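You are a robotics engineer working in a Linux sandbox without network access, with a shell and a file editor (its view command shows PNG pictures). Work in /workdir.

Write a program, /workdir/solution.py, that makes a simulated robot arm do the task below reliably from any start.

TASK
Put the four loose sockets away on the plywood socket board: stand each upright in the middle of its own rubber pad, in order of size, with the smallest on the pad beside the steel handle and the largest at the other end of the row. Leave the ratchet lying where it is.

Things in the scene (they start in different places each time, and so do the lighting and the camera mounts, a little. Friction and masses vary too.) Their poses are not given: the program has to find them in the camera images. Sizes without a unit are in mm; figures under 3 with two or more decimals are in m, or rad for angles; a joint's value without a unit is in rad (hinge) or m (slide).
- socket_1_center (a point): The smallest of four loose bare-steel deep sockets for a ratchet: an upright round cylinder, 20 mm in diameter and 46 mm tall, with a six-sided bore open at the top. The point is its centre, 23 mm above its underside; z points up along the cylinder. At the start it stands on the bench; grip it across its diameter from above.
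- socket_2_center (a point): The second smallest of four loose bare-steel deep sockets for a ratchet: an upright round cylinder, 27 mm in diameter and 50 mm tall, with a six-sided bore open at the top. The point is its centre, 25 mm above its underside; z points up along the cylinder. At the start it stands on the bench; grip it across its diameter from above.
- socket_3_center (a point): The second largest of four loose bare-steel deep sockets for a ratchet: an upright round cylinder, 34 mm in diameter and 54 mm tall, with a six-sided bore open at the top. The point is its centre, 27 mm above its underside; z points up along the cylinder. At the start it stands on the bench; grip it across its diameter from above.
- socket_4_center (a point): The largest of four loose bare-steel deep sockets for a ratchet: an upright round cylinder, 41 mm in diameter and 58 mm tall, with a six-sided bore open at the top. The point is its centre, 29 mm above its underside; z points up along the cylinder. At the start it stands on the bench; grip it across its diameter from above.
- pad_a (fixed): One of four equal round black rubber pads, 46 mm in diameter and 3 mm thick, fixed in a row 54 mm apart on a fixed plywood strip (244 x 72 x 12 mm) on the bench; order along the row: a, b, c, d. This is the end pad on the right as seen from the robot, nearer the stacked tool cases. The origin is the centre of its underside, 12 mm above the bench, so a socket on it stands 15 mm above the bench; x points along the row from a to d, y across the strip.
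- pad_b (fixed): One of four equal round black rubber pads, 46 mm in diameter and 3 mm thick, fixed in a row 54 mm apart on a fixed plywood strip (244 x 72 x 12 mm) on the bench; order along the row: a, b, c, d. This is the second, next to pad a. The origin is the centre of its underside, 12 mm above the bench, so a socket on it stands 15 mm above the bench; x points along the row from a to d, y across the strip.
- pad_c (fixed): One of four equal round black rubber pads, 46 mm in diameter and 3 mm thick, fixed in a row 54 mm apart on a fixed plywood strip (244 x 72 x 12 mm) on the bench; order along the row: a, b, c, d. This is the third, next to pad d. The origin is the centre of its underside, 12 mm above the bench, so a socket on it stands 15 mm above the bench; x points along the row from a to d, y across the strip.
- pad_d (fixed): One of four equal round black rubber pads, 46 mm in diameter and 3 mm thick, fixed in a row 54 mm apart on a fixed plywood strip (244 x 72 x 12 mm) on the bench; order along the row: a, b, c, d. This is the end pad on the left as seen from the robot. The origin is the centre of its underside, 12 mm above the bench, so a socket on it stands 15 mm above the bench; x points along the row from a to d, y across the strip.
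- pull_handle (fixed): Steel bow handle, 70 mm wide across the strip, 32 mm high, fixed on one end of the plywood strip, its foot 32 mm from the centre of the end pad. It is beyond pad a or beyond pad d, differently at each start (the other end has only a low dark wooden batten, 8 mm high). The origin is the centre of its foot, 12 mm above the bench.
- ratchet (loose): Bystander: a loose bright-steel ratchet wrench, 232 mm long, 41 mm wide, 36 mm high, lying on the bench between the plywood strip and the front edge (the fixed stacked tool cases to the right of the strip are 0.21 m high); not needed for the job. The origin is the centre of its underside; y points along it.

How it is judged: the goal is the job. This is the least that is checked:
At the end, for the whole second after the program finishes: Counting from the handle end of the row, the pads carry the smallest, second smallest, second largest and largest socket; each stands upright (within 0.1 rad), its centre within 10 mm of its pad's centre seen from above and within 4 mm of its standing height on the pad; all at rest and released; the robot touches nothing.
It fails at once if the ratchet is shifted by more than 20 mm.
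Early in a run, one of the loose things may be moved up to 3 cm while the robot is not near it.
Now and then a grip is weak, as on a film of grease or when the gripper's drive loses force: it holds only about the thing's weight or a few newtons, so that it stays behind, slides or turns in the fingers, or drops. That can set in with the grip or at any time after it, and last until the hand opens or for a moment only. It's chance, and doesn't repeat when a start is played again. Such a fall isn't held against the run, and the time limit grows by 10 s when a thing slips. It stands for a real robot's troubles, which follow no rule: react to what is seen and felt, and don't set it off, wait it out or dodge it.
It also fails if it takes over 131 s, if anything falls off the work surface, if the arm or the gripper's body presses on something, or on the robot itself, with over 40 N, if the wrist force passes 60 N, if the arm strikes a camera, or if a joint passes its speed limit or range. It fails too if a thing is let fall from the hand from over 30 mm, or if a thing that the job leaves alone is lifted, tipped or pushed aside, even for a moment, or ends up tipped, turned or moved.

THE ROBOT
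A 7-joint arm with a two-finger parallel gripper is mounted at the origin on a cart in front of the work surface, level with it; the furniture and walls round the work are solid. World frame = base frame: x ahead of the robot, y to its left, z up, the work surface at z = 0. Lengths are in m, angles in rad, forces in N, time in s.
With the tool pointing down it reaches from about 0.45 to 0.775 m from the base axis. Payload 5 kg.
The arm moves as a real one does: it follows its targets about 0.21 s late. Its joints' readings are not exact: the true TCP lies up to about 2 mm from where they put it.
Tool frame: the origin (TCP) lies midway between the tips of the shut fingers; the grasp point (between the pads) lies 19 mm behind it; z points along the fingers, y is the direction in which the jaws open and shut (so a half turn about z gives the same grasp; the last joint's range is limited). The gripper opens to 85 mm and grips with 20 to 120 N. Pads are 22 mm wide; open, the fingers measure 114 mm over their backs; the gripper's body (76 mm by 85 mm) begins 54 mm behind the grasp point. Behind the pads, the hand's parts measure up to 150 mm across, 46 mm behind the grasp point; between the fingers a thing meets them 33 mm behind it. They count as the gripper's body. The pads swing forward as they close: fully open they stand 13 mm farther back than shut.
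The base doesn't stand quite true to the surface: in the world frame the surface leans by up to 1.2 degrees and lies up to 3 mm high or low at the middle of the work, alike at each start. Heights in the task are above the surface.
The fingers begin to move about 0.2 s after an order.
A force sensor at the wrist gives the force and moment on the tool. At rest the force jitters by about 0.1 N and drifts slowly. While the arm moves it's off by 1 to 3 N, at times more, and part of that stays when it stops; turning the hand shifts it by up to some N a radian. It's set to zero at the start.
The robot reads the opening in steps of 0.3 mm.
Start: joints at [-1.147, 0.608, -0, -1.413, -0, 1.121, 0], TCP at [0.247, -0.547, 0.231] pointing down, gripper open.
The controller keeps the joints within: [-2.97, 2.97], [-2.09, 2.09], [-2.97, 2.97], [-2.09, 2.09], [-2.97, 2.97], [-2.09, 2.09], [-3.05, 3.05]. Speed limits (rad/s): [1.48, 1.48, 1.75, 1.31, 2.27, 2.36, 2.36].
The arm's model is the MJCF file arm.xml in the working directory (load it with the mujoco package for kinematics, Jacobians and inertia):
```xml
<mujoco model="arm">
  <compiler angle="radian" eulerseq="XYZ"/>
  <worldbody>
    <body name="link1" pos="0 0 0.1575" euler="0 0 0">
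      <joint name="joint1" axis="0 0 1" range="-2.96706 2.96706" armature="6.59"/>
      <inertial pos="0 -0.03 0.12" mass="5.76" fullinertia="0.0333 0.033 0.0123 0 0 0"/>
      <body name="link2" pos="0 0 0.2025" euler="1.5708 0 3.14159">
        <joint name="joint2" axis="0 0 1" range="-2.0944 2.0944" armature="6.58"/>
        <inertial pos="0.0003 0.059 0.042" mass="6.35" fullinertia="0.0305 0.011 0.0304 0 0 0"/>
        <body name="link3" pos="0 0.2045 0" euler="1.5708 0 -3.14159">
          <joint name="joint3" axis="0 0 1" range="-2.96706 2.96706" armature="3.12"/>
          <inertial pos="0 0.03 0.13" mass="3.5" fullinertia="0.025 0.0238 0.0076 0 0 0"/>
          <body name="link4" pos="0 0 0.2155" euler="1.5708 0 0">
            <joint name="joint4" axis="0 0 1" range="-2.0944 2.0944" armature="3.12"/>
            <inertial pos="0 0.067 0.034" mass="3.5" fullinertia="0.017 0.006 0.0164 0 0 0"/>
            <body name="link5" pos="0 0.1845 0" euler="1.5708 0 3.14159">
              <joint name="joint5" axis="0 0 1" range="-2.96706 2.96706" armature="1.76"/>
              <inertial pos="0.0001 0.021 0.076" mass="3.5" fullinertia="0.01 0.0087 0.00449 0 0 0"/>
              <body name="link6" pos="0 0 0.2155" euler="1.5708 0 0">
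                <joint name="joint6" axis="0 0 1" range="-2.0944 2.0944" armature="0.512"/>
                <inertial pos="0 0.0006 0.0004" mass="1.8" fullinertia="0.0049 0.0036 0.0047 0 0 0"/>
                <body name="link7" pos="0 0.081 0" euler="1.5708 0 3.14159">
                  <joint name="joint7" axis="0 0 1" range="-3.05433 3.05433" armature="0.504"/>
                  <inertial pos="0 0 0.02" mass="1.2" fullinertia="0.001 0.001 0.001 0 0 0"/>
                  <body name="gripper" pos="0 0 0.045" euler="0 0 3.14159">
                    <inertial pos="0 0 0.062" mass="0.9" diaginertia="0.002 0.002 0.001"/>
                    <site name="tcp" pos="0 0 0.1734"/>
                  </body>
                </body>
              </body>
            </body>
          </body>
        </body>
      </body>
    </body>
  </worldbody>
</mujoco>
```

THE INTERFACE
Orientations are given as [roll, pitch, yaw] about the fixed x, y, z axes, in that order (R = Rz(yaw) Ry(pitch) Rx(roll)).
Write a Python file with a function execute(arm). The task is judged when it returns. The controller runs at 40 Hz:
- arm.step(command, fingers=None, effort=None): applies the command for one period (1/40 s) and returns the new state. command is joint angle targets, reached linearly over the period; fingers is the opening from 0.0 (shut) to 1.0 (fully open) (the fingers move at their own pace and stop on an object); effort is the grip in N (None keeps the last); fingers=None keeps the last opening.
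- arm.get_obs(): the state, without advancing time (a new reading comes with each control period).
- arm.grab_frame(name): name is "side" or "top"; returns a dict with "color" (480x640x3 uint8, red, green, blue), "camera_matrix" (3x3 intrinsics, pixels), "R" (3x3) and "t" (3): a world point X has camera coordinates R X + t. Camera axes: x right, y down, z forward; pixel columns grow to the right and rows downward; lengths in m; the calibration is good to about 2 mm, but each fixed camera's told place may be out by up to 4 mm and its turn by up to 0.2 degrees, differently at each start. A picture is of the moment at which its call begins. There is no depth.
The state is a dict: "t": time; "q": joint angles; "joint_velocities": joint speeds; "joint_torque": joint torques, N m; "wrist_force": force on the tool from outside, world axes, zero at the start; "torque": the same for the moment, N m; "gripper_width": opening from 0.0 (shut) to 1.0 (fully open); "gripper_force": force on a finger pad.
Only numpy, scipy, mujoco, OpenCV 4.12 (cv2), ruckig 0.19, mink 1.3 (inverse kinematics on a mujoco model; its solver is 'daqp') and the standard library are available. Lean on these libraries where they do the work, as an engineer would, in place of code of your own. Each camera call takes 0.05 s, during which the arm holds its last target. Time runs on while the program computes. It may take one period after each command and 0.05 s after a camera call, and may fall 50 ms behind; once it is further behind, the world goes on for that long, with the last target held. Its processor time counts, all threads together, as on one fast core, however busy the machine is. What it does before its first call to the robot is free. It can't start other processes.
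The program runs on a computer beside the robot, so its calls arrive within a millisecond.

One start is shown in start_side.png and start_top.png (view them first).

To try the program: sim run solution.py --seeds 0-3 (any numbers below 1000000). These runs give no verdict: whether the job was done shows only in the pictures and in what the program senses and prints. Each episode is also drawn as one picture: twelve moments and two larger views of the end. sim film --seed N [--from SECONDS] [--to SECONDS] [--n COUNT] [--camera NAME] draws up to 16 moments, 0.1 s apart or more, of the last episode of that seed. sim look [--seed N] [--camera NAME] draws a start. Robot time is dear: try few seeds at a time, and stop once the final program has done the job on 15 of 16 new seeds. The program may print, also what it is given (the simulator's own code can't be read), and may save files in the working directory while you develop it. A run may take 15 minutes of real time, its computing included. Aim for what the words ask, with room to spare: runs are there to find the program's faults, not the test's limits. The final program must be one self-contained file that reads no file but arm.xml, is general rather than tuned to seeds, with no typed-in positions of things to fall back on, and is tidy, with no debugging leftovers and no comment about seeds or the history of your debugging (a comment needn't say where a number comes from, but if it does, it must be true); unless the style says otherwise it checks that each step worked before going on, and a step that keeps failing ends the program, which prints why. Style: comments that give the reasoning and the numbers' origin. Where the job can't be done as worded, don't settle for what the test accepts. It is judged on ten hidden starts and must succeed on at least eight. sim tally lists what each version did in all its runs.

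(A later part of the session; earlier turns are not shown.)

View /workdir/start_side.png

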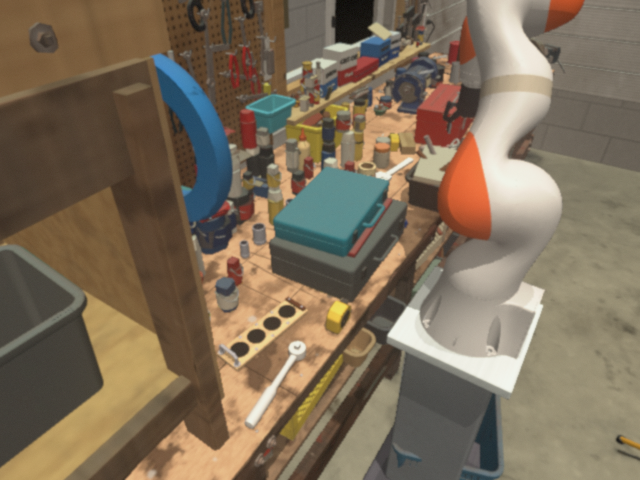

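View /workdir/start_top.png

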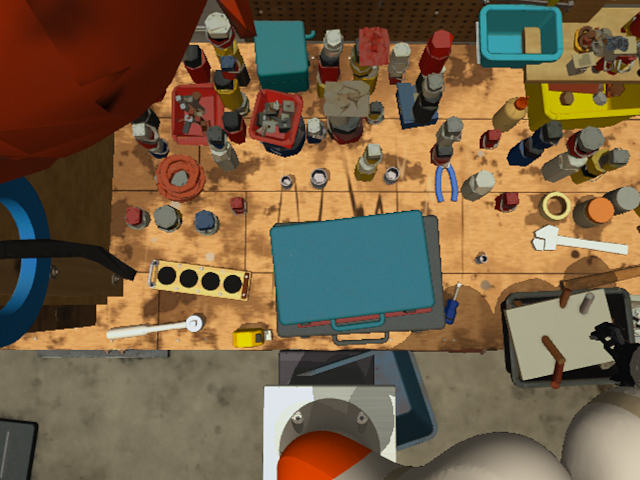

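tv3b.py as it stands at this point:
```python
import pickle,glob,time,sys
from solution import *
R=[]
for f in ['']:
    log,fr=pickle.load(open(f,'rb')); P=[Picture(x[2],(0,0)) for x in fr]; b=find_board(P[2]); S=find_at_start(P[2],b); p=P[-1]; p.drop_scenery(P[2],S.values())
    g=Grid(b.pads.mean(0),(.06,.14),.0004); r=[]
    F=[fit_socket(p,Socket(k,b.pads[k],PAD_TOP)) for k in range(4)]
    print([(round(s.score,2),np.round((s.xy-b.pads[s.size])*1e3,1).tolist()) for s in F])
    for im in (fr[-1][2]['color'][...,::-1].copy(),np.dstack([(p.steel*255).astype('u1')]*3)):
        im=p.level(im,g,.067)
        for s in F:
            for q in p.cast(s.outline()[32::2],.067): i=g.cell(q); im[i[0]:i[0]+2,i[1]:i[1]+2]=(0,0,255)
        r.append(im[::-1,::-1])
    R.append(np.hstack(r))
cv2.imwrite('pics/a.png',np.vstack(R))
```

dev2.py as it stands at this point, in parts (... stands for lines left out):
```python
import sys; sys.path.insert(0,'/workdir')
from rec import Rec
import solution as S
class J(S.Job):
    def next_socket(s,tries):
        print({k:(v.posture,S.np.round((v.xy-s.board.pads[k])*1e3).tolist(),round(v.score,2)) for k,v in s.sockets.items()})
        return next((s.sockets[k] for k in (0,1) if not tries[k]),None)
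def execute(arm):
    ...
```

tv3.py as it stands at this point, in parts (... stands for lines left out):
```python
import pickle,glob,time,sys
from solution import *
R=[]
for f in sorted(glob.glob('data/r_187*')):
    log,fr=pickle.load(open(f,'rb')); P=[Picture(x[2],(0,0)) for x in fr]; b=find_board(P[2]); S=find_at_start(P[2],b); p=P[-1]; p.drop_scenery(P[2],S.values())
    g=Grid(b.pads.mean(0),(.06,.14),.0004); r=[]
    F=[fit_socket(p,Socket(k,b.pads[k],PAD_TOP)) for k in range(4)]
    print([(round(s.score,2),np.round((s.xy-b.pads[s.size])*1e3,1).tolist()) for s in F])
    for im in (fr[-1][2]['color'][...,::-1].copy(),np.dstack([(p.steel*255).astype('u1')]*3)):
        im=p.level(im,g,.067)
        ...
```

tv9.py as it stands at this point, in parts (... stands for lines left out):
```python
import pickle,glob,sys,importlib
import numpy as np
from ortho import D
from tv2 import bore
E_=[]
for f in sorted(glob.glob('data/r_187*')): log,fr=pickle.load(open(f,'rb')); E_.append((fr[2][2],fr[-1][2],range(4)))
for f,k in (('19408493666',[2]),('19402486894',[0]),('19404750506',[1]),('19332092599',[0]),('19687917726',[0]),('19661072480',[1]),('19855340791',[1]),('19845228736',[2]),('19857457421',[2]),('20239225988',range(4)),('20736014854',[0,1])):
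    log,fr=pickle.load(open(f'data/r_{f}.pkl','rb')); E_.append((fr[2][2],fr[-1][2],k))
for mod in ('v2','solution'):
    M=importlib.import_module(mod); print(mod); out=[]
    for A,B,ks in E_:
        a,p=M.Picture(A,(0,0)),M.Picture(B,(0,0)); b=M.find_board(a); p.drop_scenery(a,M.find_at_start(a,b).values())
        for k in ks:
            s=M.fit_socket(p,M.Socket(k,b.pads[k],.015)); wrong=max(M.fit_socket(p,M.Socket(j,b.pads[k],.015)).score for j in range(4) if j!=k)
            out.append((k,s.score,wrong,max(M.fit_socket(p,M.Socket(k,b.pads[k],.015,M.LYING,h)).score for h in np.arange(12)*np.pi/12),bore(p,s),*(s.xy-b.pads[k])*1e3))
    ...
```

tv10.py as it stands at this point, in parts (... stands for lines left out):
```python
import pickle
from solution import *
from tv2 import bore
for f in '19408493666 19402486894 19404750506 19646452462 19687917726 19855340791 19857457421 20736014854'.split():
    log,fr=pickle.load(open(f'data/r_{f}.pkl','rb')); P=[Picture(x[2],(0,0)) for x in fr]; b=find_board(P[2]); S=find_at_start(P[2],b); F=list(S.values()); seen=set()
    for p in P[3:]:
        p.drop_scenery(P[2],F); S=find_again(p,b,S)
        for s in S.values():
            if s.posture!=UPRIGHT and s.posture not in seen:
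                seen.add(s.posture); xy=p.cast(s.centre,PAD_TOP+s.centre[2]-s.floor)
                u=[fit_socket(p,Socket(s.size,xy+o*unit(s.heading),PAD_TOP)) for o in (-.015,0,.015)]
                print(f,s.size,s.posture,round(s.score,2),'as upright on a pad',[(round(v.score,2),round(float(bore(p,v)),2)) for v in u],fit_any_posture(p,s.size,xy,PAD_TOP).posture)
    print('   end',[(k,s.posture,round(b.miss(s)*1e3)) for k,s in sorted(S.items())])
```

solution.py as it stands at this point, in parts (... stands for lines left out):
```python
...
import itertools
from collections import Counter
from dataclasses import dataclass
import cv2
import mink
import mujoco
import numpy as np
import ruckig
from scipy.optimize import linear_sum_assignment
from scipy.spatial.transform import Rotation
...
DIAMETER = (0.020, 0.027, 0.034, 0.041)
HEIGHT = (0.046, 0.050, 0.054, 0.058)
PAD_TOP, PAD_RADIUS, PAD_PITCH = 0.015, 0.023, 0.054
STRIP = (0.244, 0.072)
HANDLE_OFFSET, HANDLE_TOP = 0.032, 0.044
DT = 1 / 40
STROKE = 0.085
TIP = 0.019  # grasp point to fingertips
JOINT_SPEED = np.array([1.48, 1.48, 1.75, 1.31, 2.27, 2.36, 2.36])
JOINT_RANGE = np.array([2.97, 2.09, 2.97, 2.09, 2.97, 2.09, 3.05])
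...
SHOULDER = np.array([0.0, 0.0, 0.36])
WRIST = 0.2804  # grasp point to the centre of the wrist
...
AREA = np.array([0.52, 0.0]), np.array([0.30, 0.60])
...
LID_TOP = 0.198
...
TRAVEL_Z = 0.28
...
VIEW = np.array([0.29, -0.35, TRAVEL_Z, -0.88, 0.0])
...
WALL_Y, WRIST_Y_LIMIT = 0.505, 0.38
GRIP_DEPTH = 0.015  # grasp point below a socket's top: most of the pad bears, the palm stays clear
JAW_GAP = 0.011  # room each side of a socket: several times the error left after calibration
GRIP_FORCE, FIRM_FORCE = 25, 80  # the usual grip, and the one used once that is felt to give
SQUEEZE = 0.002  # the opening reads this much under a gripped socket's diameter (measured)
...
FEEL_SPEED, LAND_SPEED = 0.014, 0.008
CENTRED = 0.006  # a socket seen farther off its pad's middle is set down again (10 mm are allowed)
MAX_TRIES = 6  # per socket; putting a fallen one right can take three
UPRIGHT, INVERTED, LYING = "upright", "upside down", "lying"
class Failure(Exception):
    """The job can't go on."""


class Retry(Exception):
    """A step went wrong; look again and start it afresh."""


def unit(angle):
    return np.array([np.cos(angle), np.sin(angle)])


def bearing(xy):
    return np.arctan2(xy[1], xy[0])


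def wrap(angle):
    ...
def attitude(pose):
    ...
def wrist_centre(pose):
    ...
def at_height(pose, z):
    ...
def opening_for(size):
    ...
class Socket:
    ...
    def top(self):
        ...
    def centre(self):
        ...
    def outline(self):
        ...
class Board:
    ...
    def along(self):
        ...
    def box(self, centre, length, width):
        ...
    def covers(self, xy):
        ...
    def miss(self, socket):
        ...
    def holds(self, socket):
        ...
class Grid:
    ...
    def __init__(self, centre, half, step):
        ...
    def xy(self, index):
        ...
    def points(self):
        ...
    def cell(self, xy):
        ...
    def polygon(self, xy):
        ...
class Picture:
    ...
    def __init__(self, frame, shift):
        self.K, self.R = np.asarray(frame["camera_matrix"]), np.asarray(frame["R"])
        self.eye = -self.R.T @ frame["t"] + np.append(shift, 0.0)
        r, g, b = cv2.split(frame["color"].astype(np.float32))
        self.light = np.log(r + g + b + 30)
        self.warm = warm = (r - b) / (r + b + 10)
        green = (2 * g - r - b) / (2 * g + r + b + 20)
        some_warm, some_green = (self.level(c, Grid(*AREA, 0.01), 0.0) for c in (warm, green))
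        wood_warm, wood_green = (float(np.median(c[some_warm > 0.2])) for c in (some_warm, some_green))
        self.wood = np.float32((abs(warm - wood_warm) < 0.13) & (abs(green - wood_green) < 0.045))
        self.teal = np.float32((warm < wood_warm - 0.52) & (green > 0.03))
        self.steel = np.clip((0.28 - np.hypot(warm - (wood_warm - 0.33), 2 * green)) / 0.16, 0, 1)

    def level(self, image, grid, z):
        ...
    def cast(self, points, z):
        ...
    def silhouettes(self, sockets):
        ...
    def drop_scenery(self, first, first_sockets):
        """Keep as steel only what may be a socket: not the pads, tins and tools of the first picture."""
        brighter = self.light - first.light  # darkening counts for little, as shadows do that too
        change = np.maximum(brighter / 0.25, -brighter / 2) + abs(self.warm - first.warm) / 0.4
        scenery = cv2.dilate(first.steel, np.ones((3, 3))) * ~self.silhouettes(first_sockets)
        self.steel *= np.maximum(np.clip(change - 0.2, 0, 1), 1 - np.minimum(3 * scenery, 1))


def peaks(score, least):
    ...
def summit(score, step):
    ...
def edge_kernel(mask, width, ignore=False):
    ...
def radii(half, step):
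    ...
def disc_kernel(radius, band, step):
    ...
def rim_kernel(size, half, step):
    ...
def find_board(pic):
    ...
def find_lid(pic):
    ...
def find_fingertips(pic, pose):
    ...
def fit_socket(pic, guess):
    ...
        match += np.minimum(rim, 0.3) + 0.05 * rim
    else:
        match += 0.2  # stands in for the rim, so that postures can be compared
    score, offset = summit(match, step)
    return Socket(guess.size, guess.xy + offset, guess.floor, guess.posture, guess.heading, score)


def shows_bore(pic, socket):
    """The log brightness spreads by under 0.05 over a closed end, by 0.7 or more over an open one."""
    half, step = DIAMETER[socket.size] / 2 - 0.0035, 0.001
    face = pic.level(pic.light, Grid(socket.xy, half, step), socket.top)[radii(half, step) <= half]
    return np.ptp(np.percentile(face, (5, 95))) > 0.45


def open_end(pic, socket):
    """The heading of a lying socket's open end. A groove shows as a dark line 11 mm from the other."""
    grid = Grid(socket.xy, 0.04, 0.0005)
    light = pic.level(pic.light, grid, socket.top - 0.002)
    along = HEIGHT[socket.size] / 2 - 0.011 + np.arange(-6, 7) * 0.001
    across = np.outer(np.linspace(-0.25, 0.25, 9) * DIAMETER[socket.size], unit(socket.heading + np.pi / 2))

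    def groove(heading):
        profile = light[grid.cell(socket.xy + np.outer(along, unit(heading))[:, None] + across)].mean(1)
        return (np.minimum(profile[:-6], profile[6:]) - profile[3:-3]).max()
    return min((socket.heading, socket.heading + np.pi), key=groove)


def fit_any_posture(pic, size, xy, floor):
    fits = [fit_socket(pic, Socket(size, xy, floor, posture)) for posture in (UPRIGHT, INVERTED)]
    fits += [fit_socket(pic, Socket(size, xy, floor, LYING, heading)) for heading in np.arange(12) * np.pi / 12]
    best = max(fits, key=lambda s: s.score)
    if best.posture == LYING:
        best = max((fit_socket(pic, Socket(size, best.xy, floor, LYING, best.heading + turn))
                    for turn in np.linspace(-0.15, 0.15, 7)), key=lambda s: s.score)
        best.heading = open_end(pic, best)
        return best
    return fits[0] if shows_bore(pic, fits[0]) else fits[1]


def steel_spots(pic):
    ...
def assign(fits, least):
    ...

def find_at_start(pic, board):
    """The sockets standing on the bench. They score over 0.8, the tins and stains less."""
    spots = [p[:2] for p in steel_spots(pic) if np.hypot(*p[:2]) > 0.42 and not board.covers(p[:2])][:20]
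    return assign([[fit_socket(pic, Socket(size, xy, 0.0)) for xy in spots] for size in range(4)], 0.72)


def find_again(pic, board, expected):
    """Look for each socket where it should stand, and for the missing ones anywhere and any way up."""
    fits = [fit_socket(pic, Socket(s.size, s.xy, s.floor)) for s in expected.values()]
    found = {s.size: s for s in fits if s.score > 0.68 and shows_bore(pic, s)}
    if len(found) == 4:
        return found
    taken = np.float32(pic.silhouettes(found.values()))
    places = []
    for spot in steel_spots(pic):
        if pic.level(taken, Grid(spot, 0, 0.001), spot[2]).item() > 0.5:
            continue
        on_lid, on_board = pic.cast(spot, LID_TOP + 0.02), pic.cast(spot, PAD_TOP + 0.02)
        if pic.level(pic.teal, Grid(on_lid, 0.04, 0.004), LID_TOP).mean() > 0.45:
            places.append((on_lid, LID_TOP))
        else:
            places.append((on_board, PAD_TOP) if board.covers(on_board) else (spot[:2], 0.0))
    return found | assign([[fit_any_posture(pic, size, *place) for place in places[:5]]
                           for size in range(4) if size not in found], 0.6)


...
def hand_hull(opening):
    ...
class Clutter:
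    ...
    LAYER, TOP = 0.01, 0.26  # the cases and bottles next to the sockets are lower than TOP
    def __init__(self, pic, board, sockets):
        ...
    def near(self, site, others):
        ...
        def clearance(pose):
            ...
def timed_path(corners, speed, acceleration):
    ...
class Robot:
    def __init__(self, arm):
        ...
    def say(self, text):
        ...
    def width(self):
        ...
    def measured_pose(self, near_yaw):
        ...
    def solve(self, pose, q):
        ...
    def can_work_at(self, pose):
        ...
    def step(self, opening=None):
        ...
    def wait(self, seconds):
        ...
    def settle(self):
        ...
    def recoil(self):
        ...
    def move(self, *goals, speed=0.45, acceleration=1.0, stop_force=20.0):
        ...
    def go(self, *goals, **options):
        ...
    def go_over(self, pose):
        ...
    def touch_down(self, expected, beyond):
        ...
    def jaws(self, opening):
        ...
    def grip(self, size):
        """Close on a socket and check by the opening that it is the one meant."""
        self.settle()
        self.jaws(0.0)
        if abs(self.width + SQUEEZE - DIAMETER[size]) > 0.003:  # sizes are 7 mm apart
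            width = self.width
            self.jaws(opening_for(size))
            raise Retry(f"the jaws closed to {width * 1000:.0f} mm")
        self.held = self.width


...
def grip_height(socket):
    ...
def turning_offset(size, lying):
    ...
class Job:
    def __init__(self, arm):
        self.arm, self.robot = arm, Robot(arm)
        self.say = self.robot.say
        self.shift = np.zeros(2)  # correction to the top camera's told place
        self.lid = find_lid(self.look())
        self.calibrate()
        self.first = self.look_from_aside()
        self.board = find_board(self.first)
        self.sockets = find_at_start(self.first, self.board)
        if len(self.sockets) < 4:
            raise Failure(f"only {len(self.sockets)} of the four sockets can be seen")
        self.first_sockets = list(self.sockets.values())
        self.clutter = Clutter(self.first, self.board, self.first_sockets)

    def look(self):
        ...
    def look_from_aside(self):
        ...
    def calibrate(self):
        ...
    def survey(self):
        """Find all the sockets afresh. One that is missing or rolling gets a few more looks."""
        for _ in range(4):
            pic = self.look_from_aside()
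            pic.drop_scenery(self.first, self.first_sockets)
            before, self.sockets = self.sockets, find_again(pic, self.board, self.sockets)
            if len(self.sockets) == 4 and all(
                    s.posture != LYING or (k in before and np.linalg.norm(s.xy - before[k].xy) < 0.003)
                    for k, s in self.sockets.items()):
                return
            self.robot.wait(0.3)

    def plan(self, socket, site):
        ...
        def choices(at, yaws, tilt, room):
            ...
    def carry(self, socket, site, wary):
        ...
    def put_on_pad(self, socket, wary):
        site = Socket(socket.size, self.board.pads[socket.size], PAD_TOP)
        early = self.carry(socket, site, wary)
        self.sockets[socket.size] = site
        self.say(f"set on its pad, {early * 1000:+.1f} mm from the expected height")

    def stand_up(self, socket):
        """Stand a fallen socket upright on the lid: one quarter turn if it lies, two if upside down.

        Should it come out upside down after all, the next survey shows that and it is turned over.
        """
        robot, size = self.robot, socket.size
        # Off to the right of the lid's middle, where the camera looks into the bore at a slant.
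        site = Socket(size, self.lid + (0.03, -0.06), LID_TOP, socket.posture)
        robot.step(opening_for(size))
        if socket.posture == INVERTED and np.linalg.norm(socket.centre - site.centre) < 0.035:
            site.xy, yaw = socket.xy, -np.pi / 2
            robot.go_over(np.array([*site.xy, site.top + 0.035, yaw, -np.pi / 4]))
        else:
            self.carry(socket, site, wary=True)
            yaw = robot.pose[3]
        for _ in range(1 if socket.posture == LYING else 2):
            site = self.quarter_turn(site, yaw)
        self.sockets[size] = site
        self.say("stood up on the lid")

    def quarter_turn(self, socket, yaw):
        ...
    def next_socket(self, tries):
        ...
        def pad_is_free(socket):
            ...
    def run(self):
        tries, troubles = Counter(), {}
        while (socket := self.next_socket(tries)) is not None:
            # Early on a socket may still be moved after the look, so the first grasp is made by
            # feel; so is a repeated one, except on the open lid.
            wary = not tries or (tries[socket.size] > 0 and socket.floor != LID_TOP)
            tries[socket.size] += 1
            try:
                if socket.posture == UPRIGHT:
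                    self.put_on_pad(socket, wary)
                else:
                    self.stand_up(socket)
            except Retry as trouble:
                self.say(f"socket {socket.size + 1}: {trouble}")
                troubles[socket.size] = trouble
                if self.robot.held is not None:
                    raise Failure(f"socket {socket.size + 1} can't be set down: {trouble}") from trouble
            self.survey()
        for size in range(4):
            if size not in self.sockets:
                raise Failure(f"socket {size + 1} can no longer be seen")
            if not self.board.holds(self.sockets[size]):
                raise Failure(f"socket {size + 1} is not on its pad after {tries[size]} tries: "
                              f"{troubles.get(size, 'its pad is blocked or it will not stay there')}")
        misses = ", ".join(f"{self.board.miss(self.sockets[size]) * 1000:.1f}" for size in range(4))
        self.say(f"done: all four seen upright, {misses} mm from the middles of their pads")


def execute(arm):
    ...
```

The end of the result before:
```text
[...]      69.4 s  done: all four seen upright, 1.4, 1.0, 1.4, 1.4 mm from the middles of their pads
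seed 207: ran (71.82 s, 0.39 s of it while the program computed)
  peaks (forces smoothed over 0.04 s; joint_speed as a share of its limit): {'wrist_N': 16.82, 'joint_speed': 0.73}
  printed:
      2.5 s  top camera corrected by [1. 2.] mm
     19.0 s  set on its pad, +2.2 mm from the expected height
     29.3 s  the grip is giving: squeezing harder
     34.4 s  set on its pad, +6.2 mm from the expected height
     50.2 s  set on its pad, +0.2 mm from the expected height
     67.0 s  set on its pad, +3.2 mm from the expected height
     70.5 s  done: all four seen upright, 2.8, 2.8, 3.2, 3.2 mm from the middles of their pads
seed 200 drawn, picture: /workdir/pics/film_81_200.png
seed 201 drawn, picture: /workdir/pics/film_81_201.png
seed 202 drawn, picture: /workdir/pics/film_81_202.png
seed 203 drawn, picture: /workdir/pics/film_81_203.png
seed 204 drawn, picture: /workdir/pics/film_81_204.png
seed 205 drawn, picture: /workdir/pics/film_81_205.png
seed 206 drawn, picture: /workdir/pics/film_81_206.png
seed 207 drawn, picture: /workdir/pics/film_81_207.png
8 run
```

```bash
cd /workdir; sed -i 's/for k in (0,1) if/for k in range(4) if/' dev2.py; sim run dev2.py --seeds 200 | tee o.txt; f=$(grep -o 'data/r_.*' o.txt); sed -e "s#sorted(glob.glob('data/r_187\*'))#['$f']#" tv3.py > tv3b.py; python tv3b.py
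```

View /workdir/pics/a.png

View /workdir/pics/film_81_200.png

```text
seed 200: ran (66.47 s, 0.44 s of it while the program computed)
  peaks (forces smoothed over 0.04 s; joint_speed as a share of its limit): {'wrist_N': 19.32, 'joint_speed': 0.76}
  printed:
      2.5 s  top camera corrected by [1.5 5. ] mm
    {0: ('upright', [66.0, -615.0], 0.96), 1: ('upright', [247.0, -162.0], 0.97), 2: ('upright', [226.0, -313.0], 0.98), 3: ('upright', [215.0, -549.0], 0.92)}
      4.4 s  socket 1 is upright at [ 0.462 -0.381  0.023]
     11.1 s  the grip is giving: squeezing harder
     19.4 s  set on its pad, -5.0 mm from the expected height
    {0: ('upright', [-2.0, 1.0], 0.7), 1: ('upright', [247.0, -162.0], 0.97), 2: ('upright', [226.0, -313.0], 0.99), 3: ('upright', [215.0, -549.0], 0.93)}
     23.0 s  socket 2 is upright at [0.66  0.123 0.025]
     35.0 s  set on its pad, +2.4 mm from the expected height
    {0: ('upright', [-2.0, 1.0], 0.7), 1: ('upright', [-1.0, 1.0], 0.79), 2: ('upright', [226.0, -313.0], 0.98), 3: ('upright', [215.0, -549.0], 0.93)}
     38.6 s  socket 3 is upright at [0.656 0.024 0.027]
     50.6 s  set on its pad, +2.2 mm from the expected height
    {0: ('upright', [-2.0, 1.0], 0.71), 1: ('upright', [-1.0, 1.0], 0.82), 3: ('upright', [215.0, -549.0], 0.93)}
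     55.7 s  socket 4 is upright at [ 0.662 -0.161  0.029]
     60.3 s  the grip is giving: squeezing harder
     61.2 s  socket 4: the socket slipped out of the fingers
    {0: ('upright', [-2.0, 1.0], 0.71), 1: ('upright', [-1.0, 1.0], 0.8), 3: ('upright', [213.0, -547.0], 0.89)}
    data/r_21439197697.pkl
seed 200 drawn, picture: /workdir/pics/film_82_200.png
1 run
[(0.71, [-2.0, 1.0]), (0.79, [-1.0, 1.0]), (0.55, [-2.0, -3.0]), (0.03, [-6.0, -10.0])]
```

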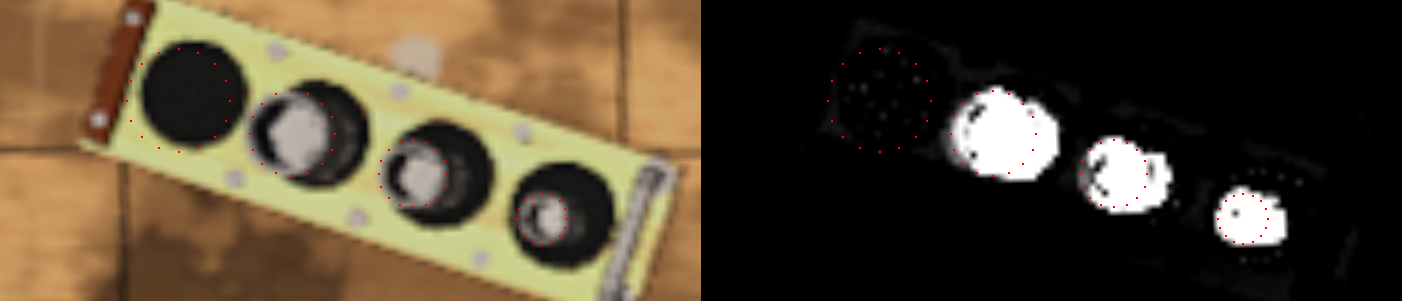

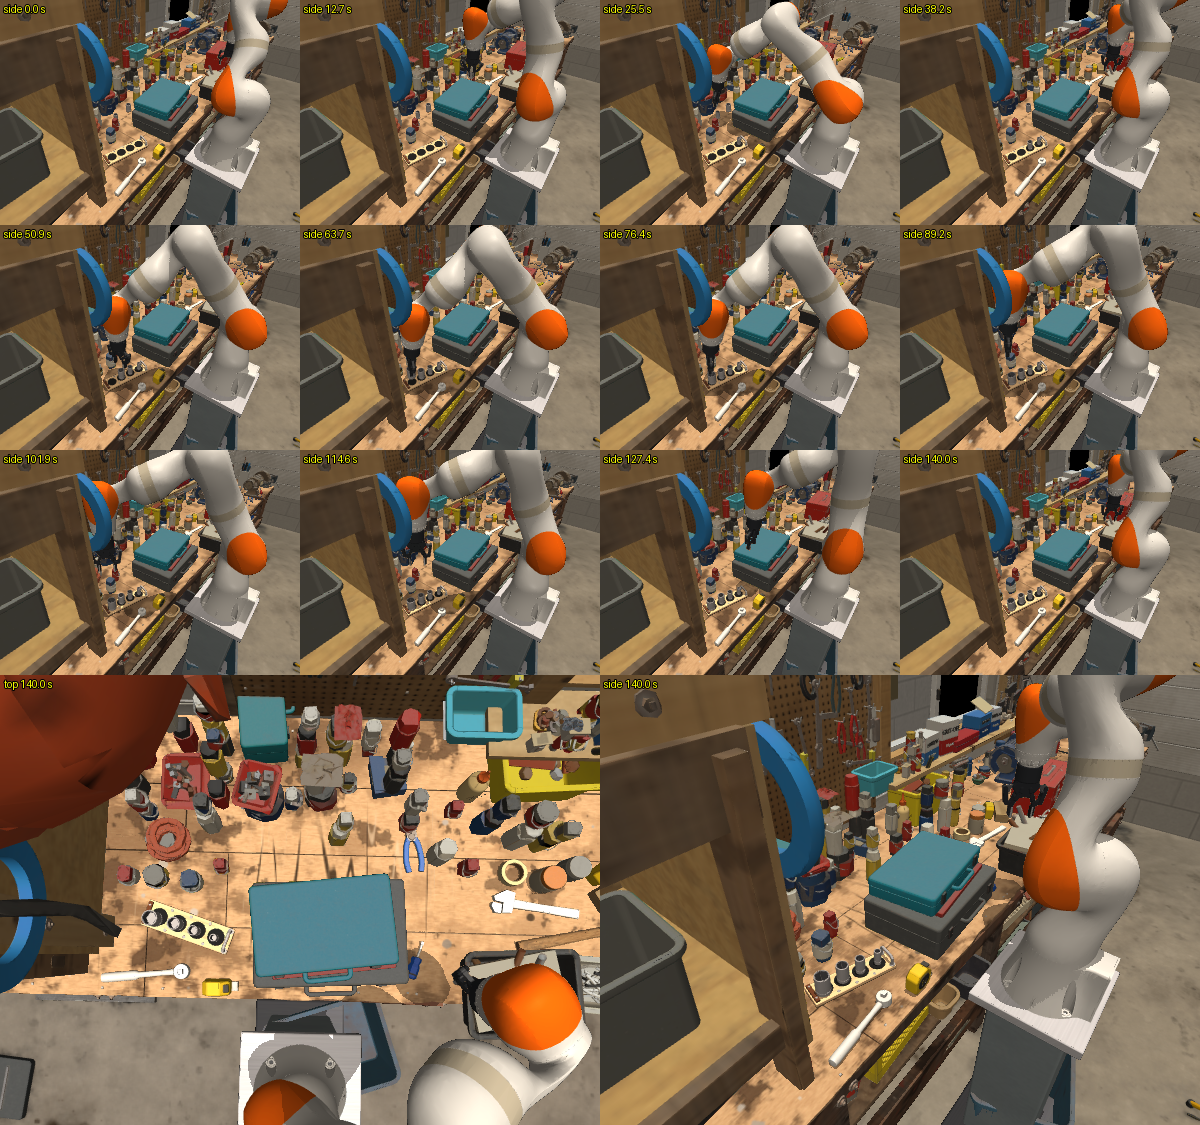

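```bash
cd /workdir; cp solution.py v2.py; python - <<'E'
s=open('solution.py').read()
def rep(a,b):
    global s
    assert s.count(a)==1,(s.count(a),a); s=s.replace(a,b)
rep("        green = (2 * g - r - b) / (2 * g + r + b + 20)\n","        self.green = green = (2 * g - r - b) / (2 * g + r + b + 20)\n")
a=s.index("        change = np.maximum(brighter"); b=s.index("\n\ndef peaks")
s=s[:a]+'''        change = (np.maximum(brighter / 0.25, -brighter / 2)
                  + abs(self.warm - first.warm) / 0.4 + abs(self.green - first.green) / 0.15)
        scenery = cv2.dilate(first.steel, np.ones((3, 3))) * ~self.silhouettes(first_sockets)
        self.steel *= np.maximum(np.clip(change - 0.2, 0, 1), np.clip(2 - 5 * scenery, 0, 1))
'''+s[b:]
a=s.index("def shows_bore"); b=s.index("def open_end")
s=s[:a]+'''def bore_contrast(pic, socket):
    """Spread of log brightness over its top: under 0.05 for a closed end, 0.7 or more for an open one."""
    half, step = DIAMETER[socket.size] / 2 - 0.0035, 0.001
    face = pic.level(pic.light, Grid(socket.xy, half, step), socket.top)[radii(half, step) <= half]
    return np.ptp(np.percentile(face, (5, 95)))


'''+s[b:]
rep("if shows_bore(pic, fits[0]) else","if bore_contrast(pic, fits[0]) > 0.4 else")
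a=s.index("def find_again"); b=s.index("    if len(found) == 4:")
s=s[:a]+'''def find_again(pic, board, expected, mistakes):
    """Look for each socket where it was left, and for the missing ones anywhere and any way up.

    `mistakes` are earlier sightings that the jaws proved to be of another size.
    """
    def credible(fit):
        return not any(m.size == fit.size and np.linalg.norm(m.xy - fit.xy) < 0.015 for m in mistakes)

    found = {}
    for last in expected.values():
        fit = fit_socket(pic, Socket(last.size, last.xy, last.floor))
        # Against a pad the outline is fainter, so there the bore has to be all the clearer.
        score, contrast = (0.5, 0.7) if fit.floor == PAD_TOP else (0.75, 0.4)
        if fit.score > score and bore_contrast(pic, fit) > contrast and credible(fit):
            found[fit.size] = fit
'''+s[b:]
rep('''    return found | assign([[fit_any_posture(pic, size, *place) for place in places[:5]]
                           for size in range(4) if size not in found], 0.6)
''','''    fits = [[fit_any_posture(pic, size, *place) for place in places[:5]] for size in range(4) if size not in found]
    for fit in itertools.chain(*fits):
        fit.score *= credible(fit)
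    return found | assign(fits, 0.6)
''')
rep('''

def unit(angle):''','''

class WrongSocket(Retry):
    """The jaws closed on a socket of another size than the one meant."""


def unit(angle):''')
rep('''        if abs(self.width + SQUEEZE - DIAMETER[size]) > 0.003:  # sizes are 7 mm apart
            width = self.width
            self.jaws(opening_for(size))
            raise Retry(f"the jaws closed to {width * 1000:.0f} mm")
''','''        width = self.width + SQUEEZE
        fits = abs(np.array(DIAMETER) - width) < 0.003  # sizes are 7 mm apart
        if not fits[size]:
            self.jaws(opening_for(size))
            raise (WrongSocket if fits.any() else Retry)(f"the jaws closed on {width * 1000:.0f} mm")
''')
rep('''        self.first_sockets = list(self.sockets.values())
''','''        self.first_sockets = list(self.sockets.values())
        self.expected, self.mistakes = dict(self.sockets), []  # where each was last seen or set down
''')
rep('''            before, self.sockets = self.sockets, find_again(pic, self.board, self.sockets)
''','''            before, self.sockets = self.sockets, find_again(pic, self.board, self.expected, self.mistakes)
            self.expected.update(self.sockets)
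''')
rep("        self.sockets[socket.size] = site\n","        self.expected[socket.size] = site\n")
rep("        self.sockets[size] = site\n","        self.expected[size] = site\n")
rep('''                troubles[socket.size] = trouble
''','''                troubles[socket.size] = trouble
                if isinstance(trouble, WrongSocket):
                    self.mistakes.append(socket)
''')
open('solution.py','w').write(s)
E
sed -i "s/('20736014854',\[0,1\]))/('20736014854',[0,1]),('21439197697',[0,1,2]))/; s/for mod in ('v2','solution')/for mod in ('v2','solution')/" tv9.py; python tv9.py; sed -i "s/find_again(p,b,S)/find_again(p,b,S,[])/; s/ 20736014854'/ 20736014854 21439197697 20239225988'/" tv10.py; python tv10.py; awk 'length>120' solution.py
```

```text
v2
[[ 2.    0.55  0.66  0.53  2.18 -2.   -3.  ]
 [ 0.    0.71  0.4   0.57  1.43 -2.    1.  ]
 [ 0.    0.76  0.34  0.56  1.12  1.    3.  ]
 [ 1.    0.79  0.69  0.55  1.95 -1.    1.  ]
 [ 0.    0.82  0.41  0.54  1.43 -2.    2.  ]
 [ 0.    0.84  0.32  0.55  1.27  1.    5.  ]
 [ 0.    0.86  0.4   0.51  0.96  0.    2.  ]
 [ 3.    0.87  0.72  0.51  1.72 -2.   -1.  ]]
margin [-0.1123271  -0.00246763  0.09960473]
[[-1. -1. -2. -2.  1. -1. -1.  0.  1.  0.  0.  0.  1. -1.  1.  0.  0. -1. -1. -2. -1.  0. -2. -2. -1. -1. -1.  1. -1.  0. -1. -2. -1. -2.]
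 [ 4.  3.  0. -1.  3. -1. -1.  4.  5.  1.  1.  2.  5.  1.  4.  2. -2.  0. -1.  2.  0.  0.  1. -1. -2.  3.  0.  4.  3.  2.  1.  1.  1. -3.]]
start min [0.93363953 0.95297813 0.96005982 0.85386455] false max 0.6414446830749512
solution
[[ 0.    0.67  0.39  0.57  1.43 -2.    1.  ]
 [ 0.    0.71  0.33  0.55  1.12  1.    3.  ]
 [ 0.    0.77  0.39  0.53  1.43 -2.    2.  ]
 [ 2.    0.82  0.83  0.56  2.18 -2.   -1.  ]
 [ 0.    0.83  0.3   0.56  1.27  1.    5.  ]
 [ 0.    0.85  0.39  0.51  0.96  0.    2.  ]
 [ 1.    0.9   0.75  0.53  1.56 -1.   -1.  ]
 [ 0.    0.91  0.46  0.56  1.97 -1.    0.  ]]
margin [-0.01620811  0.12352616  0.14866984]
[[-1. -1. -2. -2.  1. -1.  0.  0.  1.  0.  0.  0.  1. -1.  1.  0.  0. -1. -1. -2. -1.  0. -2. -2. -1. -1. -1.  1. -1.  0. -1. -2. -1. -2.]
 [ 4.  3.  0. -1.  3. -1. -1.  4.  5.  2.  1.  2.  5.  1.  4.  2. -2.  0. -1.  2.  0.  0.  1. -1. -2.  3.  0.  4.  3.  2.  1.  1.  1. -1.]]
start min [0.93363953 0.95297813 0.96005982 0.85386455] false max 0.6414446830749512
shift [0. 0.] [0. 0.]
19408493666 2 lying 0.92 as upright on a pad [(0.42, 0.09), (0.33, 0.2), (0.41, 0.18)] lying
19408493666 2 upside down 0.95 as upright on a pad [(0.35, 0.02), (0.37, 0.02), (0.38, 0.02)] upside down
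   end [(0, 'upright', 580), (1, 'upright', 706), (2, 'upright', 2), (3, 'upright', 282)]
19402486894 0 lying 0.85 as upright on a pad [(0.33, 0.13), (0.37, 0.07), (0.37, 0.05)] lying
19402486894 0 upside down 0.9 as upright on a pad [(0.4, 0.01), (0.55, 0.34), (0.55, 0.34)] upside down
   end [(0, 'upright', 1), (1, 'upright', 345), (2, 'upright', 533), (3, 'upright', 356)]
19404750506 1 lying 0.97 as upright on a pad [(0.45, 0.17), (0.44, 0.17), (0.39, 0.39)] lying
19404750506 1 upside down 0.96 as upright on a pad [(0.35, 0.02), (0.4, 0.01), (0.41, 0.01)] upside down
   end [(0, 'upright', 314), (1, 'upright', 2), (2, 'upright', 701), (3, 'upright', 595)]
19646452462 1 lying 0.73 as upright on a pad [(0.41, 0.28), (0.39, 0.22), (0.4, 0.91)] lying
   end [(0, 'upright', 587), (1, 'lying', 64), (2, 'upright', 660), (3, 'upright', 309)]
19687917726 0 lying 0.93 as upright on a pad [(0.48, 0.4), (0.38, 0.16), (0.29, 0.22)] lying
   end [(0, 'upright', 1), (1, 'upright', 382), (2, 'upright', 731), (3, 'upright', 351)]
19855340791 1 lying 0.94 as upright on a pad [(0.39, 0.46), (0.39, 0.54), (0.17, 0.61)] lying
   end [(0, 'upright', 302), (1, 'upright', 3), (2, 'upright', 529), (3, 'upright', 325)]
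19857457421 2 lying 0.93 as upright on a pad [(0.34, 0.68), (0.29, 0.34), (0.12, 0.32)] lying
   end [(0, 'upright', 327), (1, 'upright', 530), (2, 'upright', 2), (3, 'upright', 317)]
   end [(0, 'upright', 2), (1, 'upright', 1), (2, 'upright', 578), (3, 'upright', 356)]
   end [(0, 'upright', 2), (1, 'upright', 2), (2, 'upright', 2), (3, 'upright', 588)]
   end [(0, 'upright', 3), (1, 'upright', 1), (2, 'upright', 4), (3, 'upright', 3)]
```

```bash
cd /workdir; sim run solution.py --seeds 300-307 | grep -v -e "upright at" -e drawn
```

```text
seed 300: ran (71.48 s, 0.41 s of it while the program computed)
  peaks (forces smoothed over 0.04 s; joint_speed as a share of its limit): {'wrist_N': 21.35, 'joint_speed': 0.72}
  printed:
      2.5 s  top camera corrected by [1.5 1.5] mm
     19.2 s  set on its pad, +2.2 mm from the expected height
     35.3 s  set on its pad, +0.1 mm from the expected height
     50.9 s  set on its pad, +2.0 mm from the expected height
     66.7 s  set on its pad, +2.4 mm from the expected height
     70.1 s  done: all four seen upright, 1.0, 1.4, 1.0, 0.0 mm from the middles of their pads
seed 301: ran (70.96 s, 0.26 s of it while the program computed)
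  peaks (forces smoothed over 0.04 s; joint_speed as a share of its limit): {'wrist_N': 20.22, 'joint_speed': 0.7}
  printed:
      2.5 s  top camera corrected by [1.  6.5] mm
     19.2 s  set on its pad, +0.0 mm from the expected height
     35.2 s  set on its pad, +2.2 mm from the expected height
     50.7 s  set on its pad, +2.2 mm from the expected height
     66.2 s  set on its pad, +2.8 mm from the expected height
     69.6 s  done: all four seen upright, 2.2, 2.8, 2.2, 2.2 mm from the middles of their pads
seed 302: ran (102.79 s, 0.37 s of it while the program computed)
  peaks (forces smoothed over 0.04 s; joint_speed as a share of its limit): {'wrist_N': 21.74, 'joint_speed': 0.74}
  printed:
      2.5 s  top camera corrected by [-6.   3.5] mm
     13.2 s  the grip is giving: squeezing harder
     14.1 s  socket 1: the socket slipped out of the fingers
     32.7 s  set on its pad, +2.0 mm from the expected height
     50.0 s  set on its pad, +2.0 mm from the expected height
     67.4 s  set on its pad, +2.4 mm from the expected height
     77.5 s  the grip is giving: squeezing harder
     78.4 s  socket 4: the socket slipped out of the fingers
     97.7 s  set on its pad, +0.4 mm from the expected height
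    101.4 s  done: all four seen upright, 1.0, 1.4, 3.2, 3.6 mm from the middles of their pads
seed 303: ran (71.73 s, 0.46 s of it while the program computed)
  peaks (forces smoothed over 0.04 s; joint_speed as a share of its limit): {'wrist_N': 20.14, 'joint_speed': 0.72}
  printed:
      2.5 s  top camera corrected by [-4.5  1. ] mm
     19.4 s  set on its pad, +2.6 mm from the expected height
     35.2 s  set on its pad, +0.2 mm from the expected height
     50.9 s  set on its pad, +2.4 mm from the expected height
     66.7 s  set on its pad, +2.3 mm from the expected height
     70.4 s  done: all four seen upright, 1.4, 2.0, 1.4, 1.4 mm from the middles of their pads
seed 304: ran (72.5 s, 0.28 s of it while the program computed)
  peaks (forces smoothed over 0.04 s; joint_speed as a share of its limit): {'wrist_N': 21.17, 'joint_speed': 0.69}
  printed:
      2.6 s  top camera corrected by [ 0.5 -3. ] mm
     19.2 s  set on its pad, +1.6 mm from the expected height
     35.3 s  set on its pad, +2.1 mm from the expected height
     51.6 s  set on its pad, +0.2 mm from the expected height
     67.6 s  set on its pad, +2.4 mm from the expected height
     71.2 s  done: all four seen upright, 4.1, 4.0, 2.2, 2.2 mm from the middles of their pads
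seed 305: ran (81.48 s, 0.33 s of it while the program computed)
  peaks (forces smoothed over 0.04 s; joint_speed as a share of its limit): {'wrist_N': 33.24, 'joint_speed': 0.69}
  printed:
      2.5 s  top camera corrected by [-1.  -2.5] mm
     19.3 s  set on its pad, +0.1 mm from the expected height
     33.7 s  the grip is giving: squeezing harder
     34.9 s  set on its pad, +2.8 mm from the expected height
     50.5 s  set on its pad, +2.4 mm from the expected height
     58.8 s  the grip is giving: squeezing harder
     59.7 s  socket 4: the socket slipped out of the fingers
     76.4 s  set on its pad, +1.9 mm from the expected height
     80.1 s  done: all four seen upright, 1.0, 2.0, 1.4, 3.2 mm from the middles of their pads
seed 306: ran (71.73 s, 0.31 s of it while the program computed)
  peaks (forces smoothed over 0.04 s; joint_speed as a share of its limit): {'wrist_N': 22.08, 'joint_speed': 0.71}
  printed:
      2.5 s  top camera corrected by [-2.5  0.5] mm
     11.7 s  the grip is giving: squeezing harder
     18.5 s  set on its pad, +4.8 mm from the expected height
     34.7 s  set on its pad, +0.2 mm from the expected height
     50.4 s  set on its pad, +2.4 mm from the expected height
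     66.5 s  set on its pad, +2.2 mm from the expected height
     70.4 s  done: all four seen upright, 1.0, 2.0, 2.2, 3.2 mm from the middles of their pads
seed 307: ran (72.58 s, 0.31 s of it while the program computed)
  peaks (forces smoothed over 0.04 s; joint_speed as a share of its limit): {'wrist_N': 18.99, 'joint_speed': 0.71}
  printed:
      2.6 s  top camera corrected by [-1.  -3.5] mm
     19.4 s  set on its pad, +2.4 mm from the expected height
     34.9 s  set on its pad, +2.0 mm from the expected height
     50.9 s  set on its pad, +2.4 mm from the expected height
     67.5 s  set on its pad, +0.2 mm from the expected height
     71.2 s  done: all four seen upright, 1.0, 1.0, 1.0, 2.2 mm from the middles of their pads
8 run
```

```bash
cd /workdir; sim run solution.py --seeds 308-315 | grep -v -e "is upright at" -e drawn; sim tally; python - <<'E'
import cv2,glob,numpy as np
T=[]
for s in range(300,316):
    im=cv2.imread(sorted(glob.glob(f'pics/film_*_{s}.png'))[-1]); t=cv2.resize(im[920:1085,780:945],None,fx=2.4,fy=2.4,interpolation=cv2.INTER_CUBIC); cv2.putText(t,str(s),(5,22),0,.7,(255,255,255),2); T.append(t)
cv2.imwrite('pics/a.png',np.vstack([np.hstack(T[i:i+4]) for i in range(0,16,4)]))
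E
```

View /workdir/pics/a.png

```text
seed 308: ran (82.82 s, 0.17 s of it while the program computed)
  peaks (forces smoothed over 0.04 s; joint_speed as a share of its limit): {'wrist_N': 24.04, 'joint_speed': 0.74}
  printed:
      2.5 s  top camera corrected by [2.  1.5] mm
     11.9 s  the grip is giving: squeezing harder
     12.8 s  socket 1: the socket slipped out of the fingers
     30.6 s  set on its pad, +2.1 mm from the expected height
     46.4 s  set on its pad, +0.0 mm from the expected height
     62.0 s  set on its pad, +2.4 mm from the expected height
     77.7 s  set on its pad, +2.1 mm from the expected height
     81.5 s  done: all four seen upright, 1.0, 0.0, 2.0, 0.0 mm from the middles of their pads
seed 309: ran (72.03 s, 0.3 s of it while the program computed)
  peaks (forces smoothed over 0.04 s; joint_speed as a share of its limit): {'wrist_N': 22.84, 'joint_speed': 0.73}
  printed:
      2.5 s  top camera corrected by [-8.5  4. ] mm
     19.1 s  set on its pad, +2.3 mm from the expected height
     34.7 s  set on its pad, +2.4 mm from the expected height
     50.4 s  set on its pad, +2.4 mm from the expected height
     66.6 s  set on its pad, +0.2 mm from the expected height
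     70.7 s  done: all four seen upright, 1.0, 2.0, 2.2, 2.2 mm from the middles of their pads
seed 310: ran (72.67 s, 0.32 s of it while the program computed)
  peaks (forces smoothed over 0.04 s; joint_speed as a share of its limit): {'wrist_N': 17.44, 'joint_speed': 0.71}
  printed:
      2.5 s  top camera corrected by [-0.  1.] mm
     19.3 s  the grip is giving: squeezing harder
     19.8 s  set on its pad, +2.0 mm from the expected height
     36.1 s  set on its pad, +0.0 mm from the expected height
     51.8 s  set on its pad, +2.2 mm from the expected height
     67.7 s  set on its pad, +2.6 mm from the expected height
     71.3 s  done: all four seen upright, 1.0, 1.0, 0.0, 1.0 mm from the middles of their pads
seed 311: ran (71.6 s, 0.3 s of it while the program computed)
  peaks (forces smoothed over 0.04 s; joint_speed as a share of its limit): {'wrist_N': 22.65, 'joint_speed': 0.68}
  printed:
      2.5 s  top camera corrected by [-5.  -0.5] mm
     19.0 s  set on its pad, +2.2 mm from the expected height
     35.0 s  set on its pad, +2.6 mm from the expected height
     51.4 s  set on its pad, +0.4 mm from the expected height
     66.8 s  set on its pad, +2.4 mm from the expected height
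     70.2 s  done: all four seen upright, 1.0, 0.0, 1.0, 1.0 mm from the middles of their pads
seed 312: ran (72.63 s, 0.36 s of it while the program computed)
  peaks (forces smoothed over 0.04 s; joint_speed as a share of its limit): {'wrist_N': 19.1, 'joint_speed': 0.72}
  printed:
      2.5 s  top camera corrected by [1.5 4. ] mm
     19.5 s  set on its pad, +2.2 mm from the expected height
     35.1 s  set on its pad, +2.2 mm from the expected height
     50.9 s  set on its pad, +2.4 mm from the expected height
     67.4 s  set on its pad, -0.2 mm from the expected height
     71.3 s  done: all four seen upright, 2.8, 2.8, 2.2, 3.0 mm from the middles of their pads
seed 313: ran (72.1 s, 0.35 s of it while the program computed)
  peaks (forces smoothed over 0.04 s; joint_speed as a share of its limit): {'wrist_N': 22.24, 'joint_speed': 0.69}
  printed:
      2.6 s  top camera corrected by [-1.5 -4.5] mm
     19.3 s  set on its pad, +0.2 mm from the expected height
     35.5 s  set on its pad, +2.2 mm from the expected height
     51.1 s  set on its pad, +2.2 mm from the expected height
     67.0 s  set on its pad, +2.2 mm from the expected height
     70.8 s  done: all four seen upright, 1.0, 1.0, 1.4, 1.0 mm from the middles of their pads
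seed 314: ran (82.59 s, 0.34 s of it while the program computed)
  peaks (forces smoothed over 0.04 s; joint_speed as a share of its limit): {'wrist_N': 18.55, 'joint_speed': 0.75}
  printed:
      2.5 s  top camera corrected by [-1.5  3. ] mm
     11.7 s  the grip is giving: squeezing harder
     12.6 s  socket 1: the socket slipped out of the fingers
     28.7 s  the grip is giving: squeezing harder
     29.3 s  set on its pad, +2.0 mm from the expected height
     45.1 s  set on its pad, +1.8 mm from the expected height
     61.1 s  set on its pad, +2.2 mm from the expected height
     77.5 s  set on its pad, +3.3 mm from the expected height
     81.2 s  done: all four seen upright, 3.0, 3.6, 2.8, 3.2 mm from the middles of their pads
seed 315: ran (82.64 s, 0.29 s of it while the program computed)
  peaks (forces smoothed over 0.04 s; joint_speed as a share of its limit): {'wrist_N': 18.38, 'joint_speed': 0.71}
  printed:
      2.5 s  top camera corrected by [2. 4.] mm
     19.2 s  set on its pad, -0.2 mm from the expected height
     34.8 s  set on its pad, +2.4 mm from the expected height
     50.8 s  set on its pad, +2.2 mm from the expected height
     59.6 s  the grip is giving: squeezing harder
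     60.4 s  socket 4: the socket slipped out of the fingers
     77.5 s  set on its pad, +2.3 mm from the expected height
     81.3 s  done: all four seen upright, 2.2, 2.2, 3.0, 3.0 mm from the middles of their pads
8 run
version 1, grab.py: 2 runs, on seeds 0-1; peak wrist force 0 N, highest fall 0 mm, largest shift of a thing to be left alone 0 mm
version 2, grab.py: 30 runs, on seeds 2-31; peak wrist force 0 N, highest fall 0 mm, largest shift of a thing to be left alone 0 mm
version 3, probe.py: 2 runs, on seeds 0-1; peak wrist force 1 N, highest fall 0 mm, largest shift of a thing to be left alone 0 mm
version 4, dev.py: 8 runs, on seeds 0-3,106; peak wrist force 37 N, highest fall 0 mm, largest shift of a thing to be left alone 0 mm
version 5, drop.py: 4 runs, on seeds 4-7; peak wrist force 19 N, highest fall 202 mm, largest shift of a thing to be left alone 6 mm
version 6, drop.py: 6 runs, on seeds 8-13; peak wrist force 22 N, highest fall 199 mm, largest shift of a thing to be left alone 0 mm
version 7, drop.py: 3 runs, on seeds 14-16; peak wrist force 21 N, highest fall 36 mm, largest shift of a thing to be left alone 0 mm
version 8, solution.py: 16 runs, on seeds 100-115; peak wrist force 32 N, highest fall 0 mm, largest shift of a thing to be left alone 0 mm
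version 9, dev2.py: 1 runs, on seeds 115; peak wrist force 22 N, highest fall 0 mm, largest shift of a thing to be left alone 0 mm
version 10, solution.py: 9 runs, on seeds 115,200-207; peak wrist force 38 N, highest fall 0 mm, largest shift of a thing to be left alone 0 mm
version 11, dev2.py: 1 runs, on seeds 200; peak wrist force 19 N, highest fall 0 mm, largest shift of a thing to be left alone 0 mm
version 12, solution.py as it stands: 16 runs, on seeds 300-315; peak wrist force 33 N, highest fall 0 mm, largest shift of a thing to be left alone 0 mm
```

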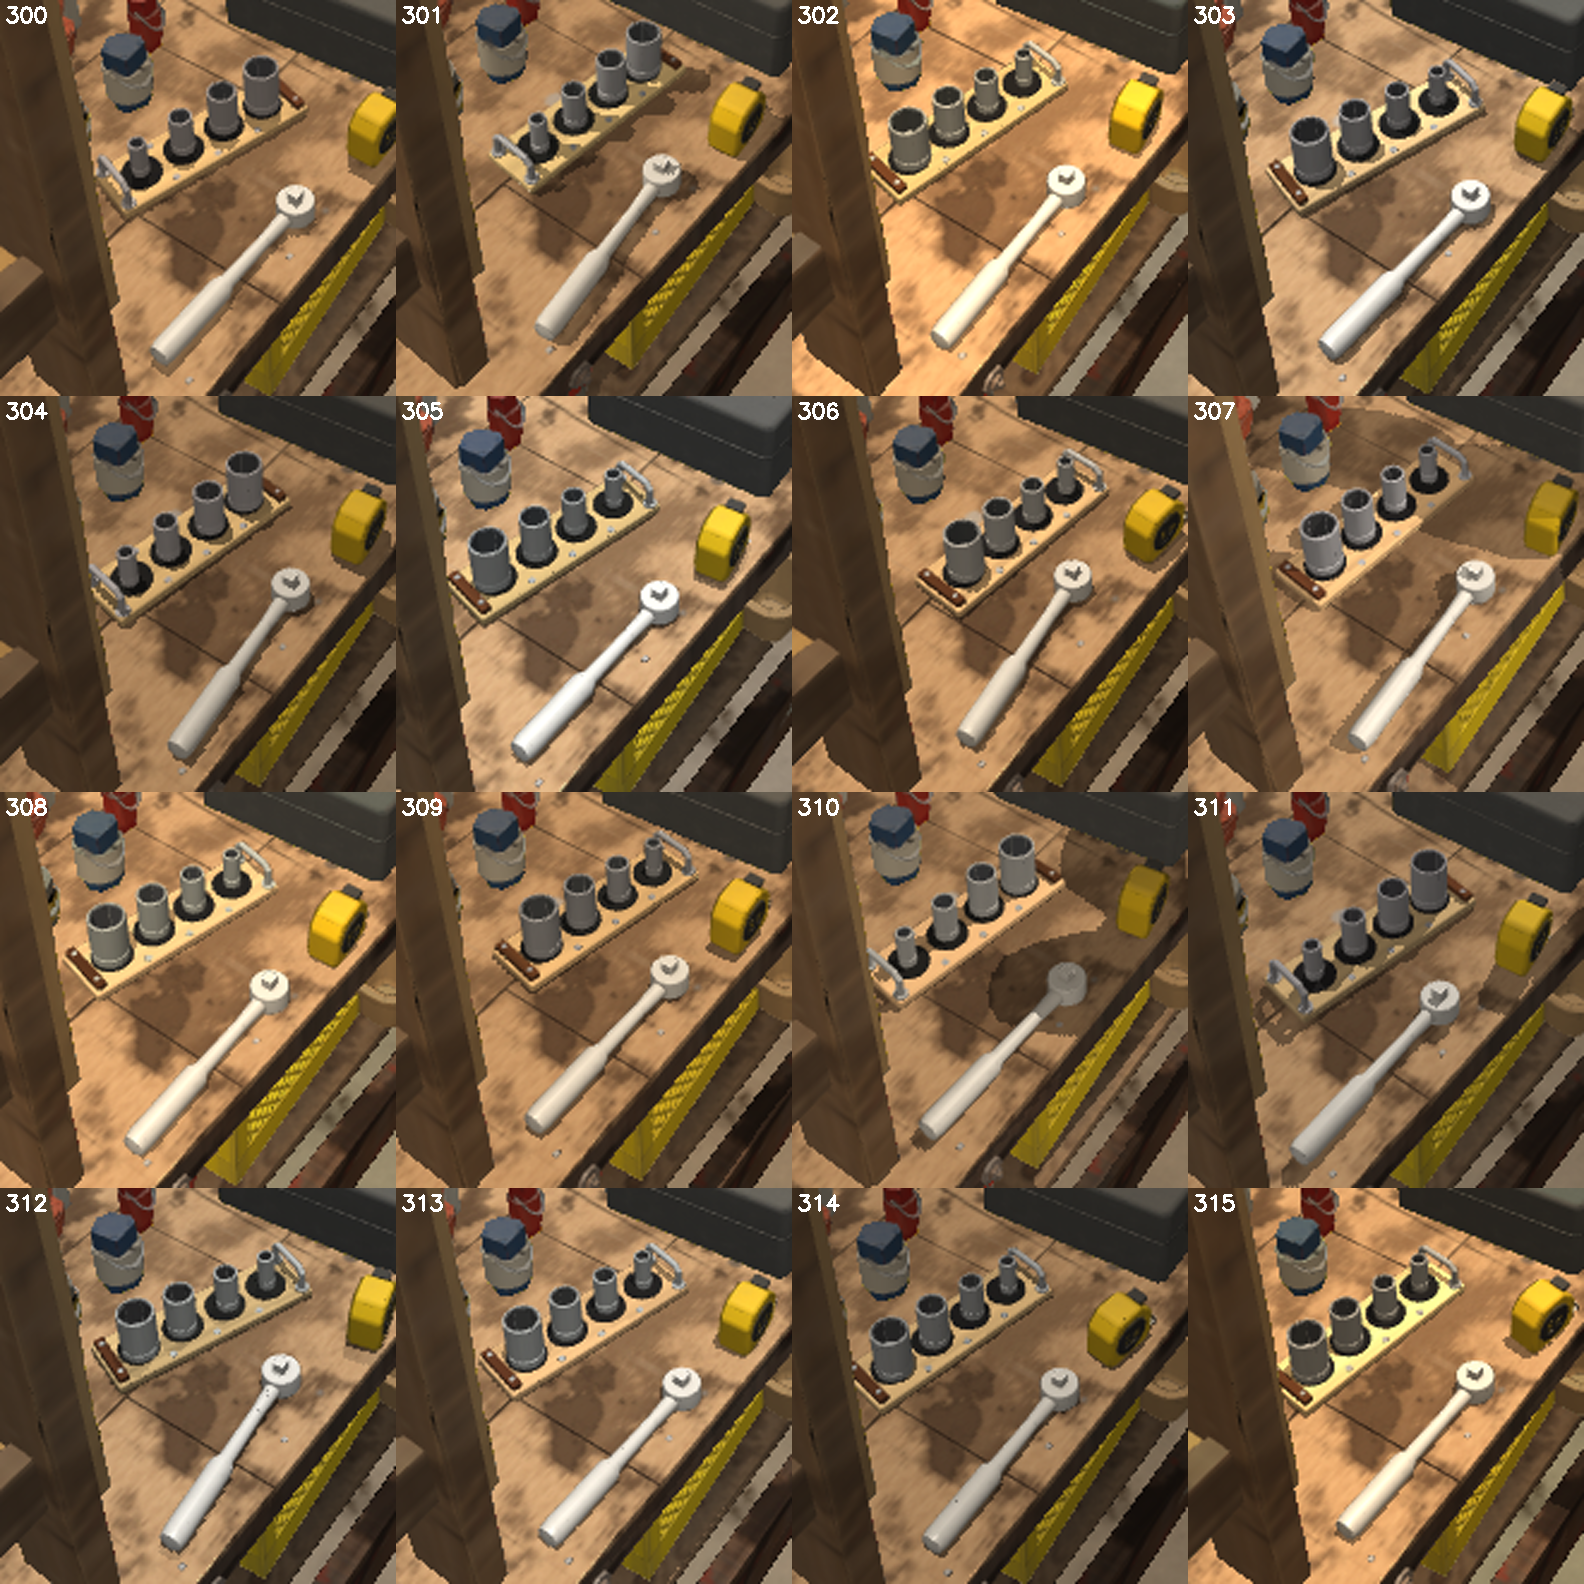

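```bash
cd /workdir; mkdir -p dev; for f in *.py o.txt data; do [ $f != solution.py ] && mv $f dev/; done; rm -rf __pycache__; ls; grep -n -i -E "seed|debug|open\(|TODO" solution.py; sim tally | tail -1
```

```text
arm.xml
dev
pics
solution.py
start_side.png
start_top.png
version 12, solution.py as it stands: 16 runs, on seeds 300-315; peak wrist force 33 N, highest fall 0 mm, largest shift of a thing to be left alone 0 mm
```

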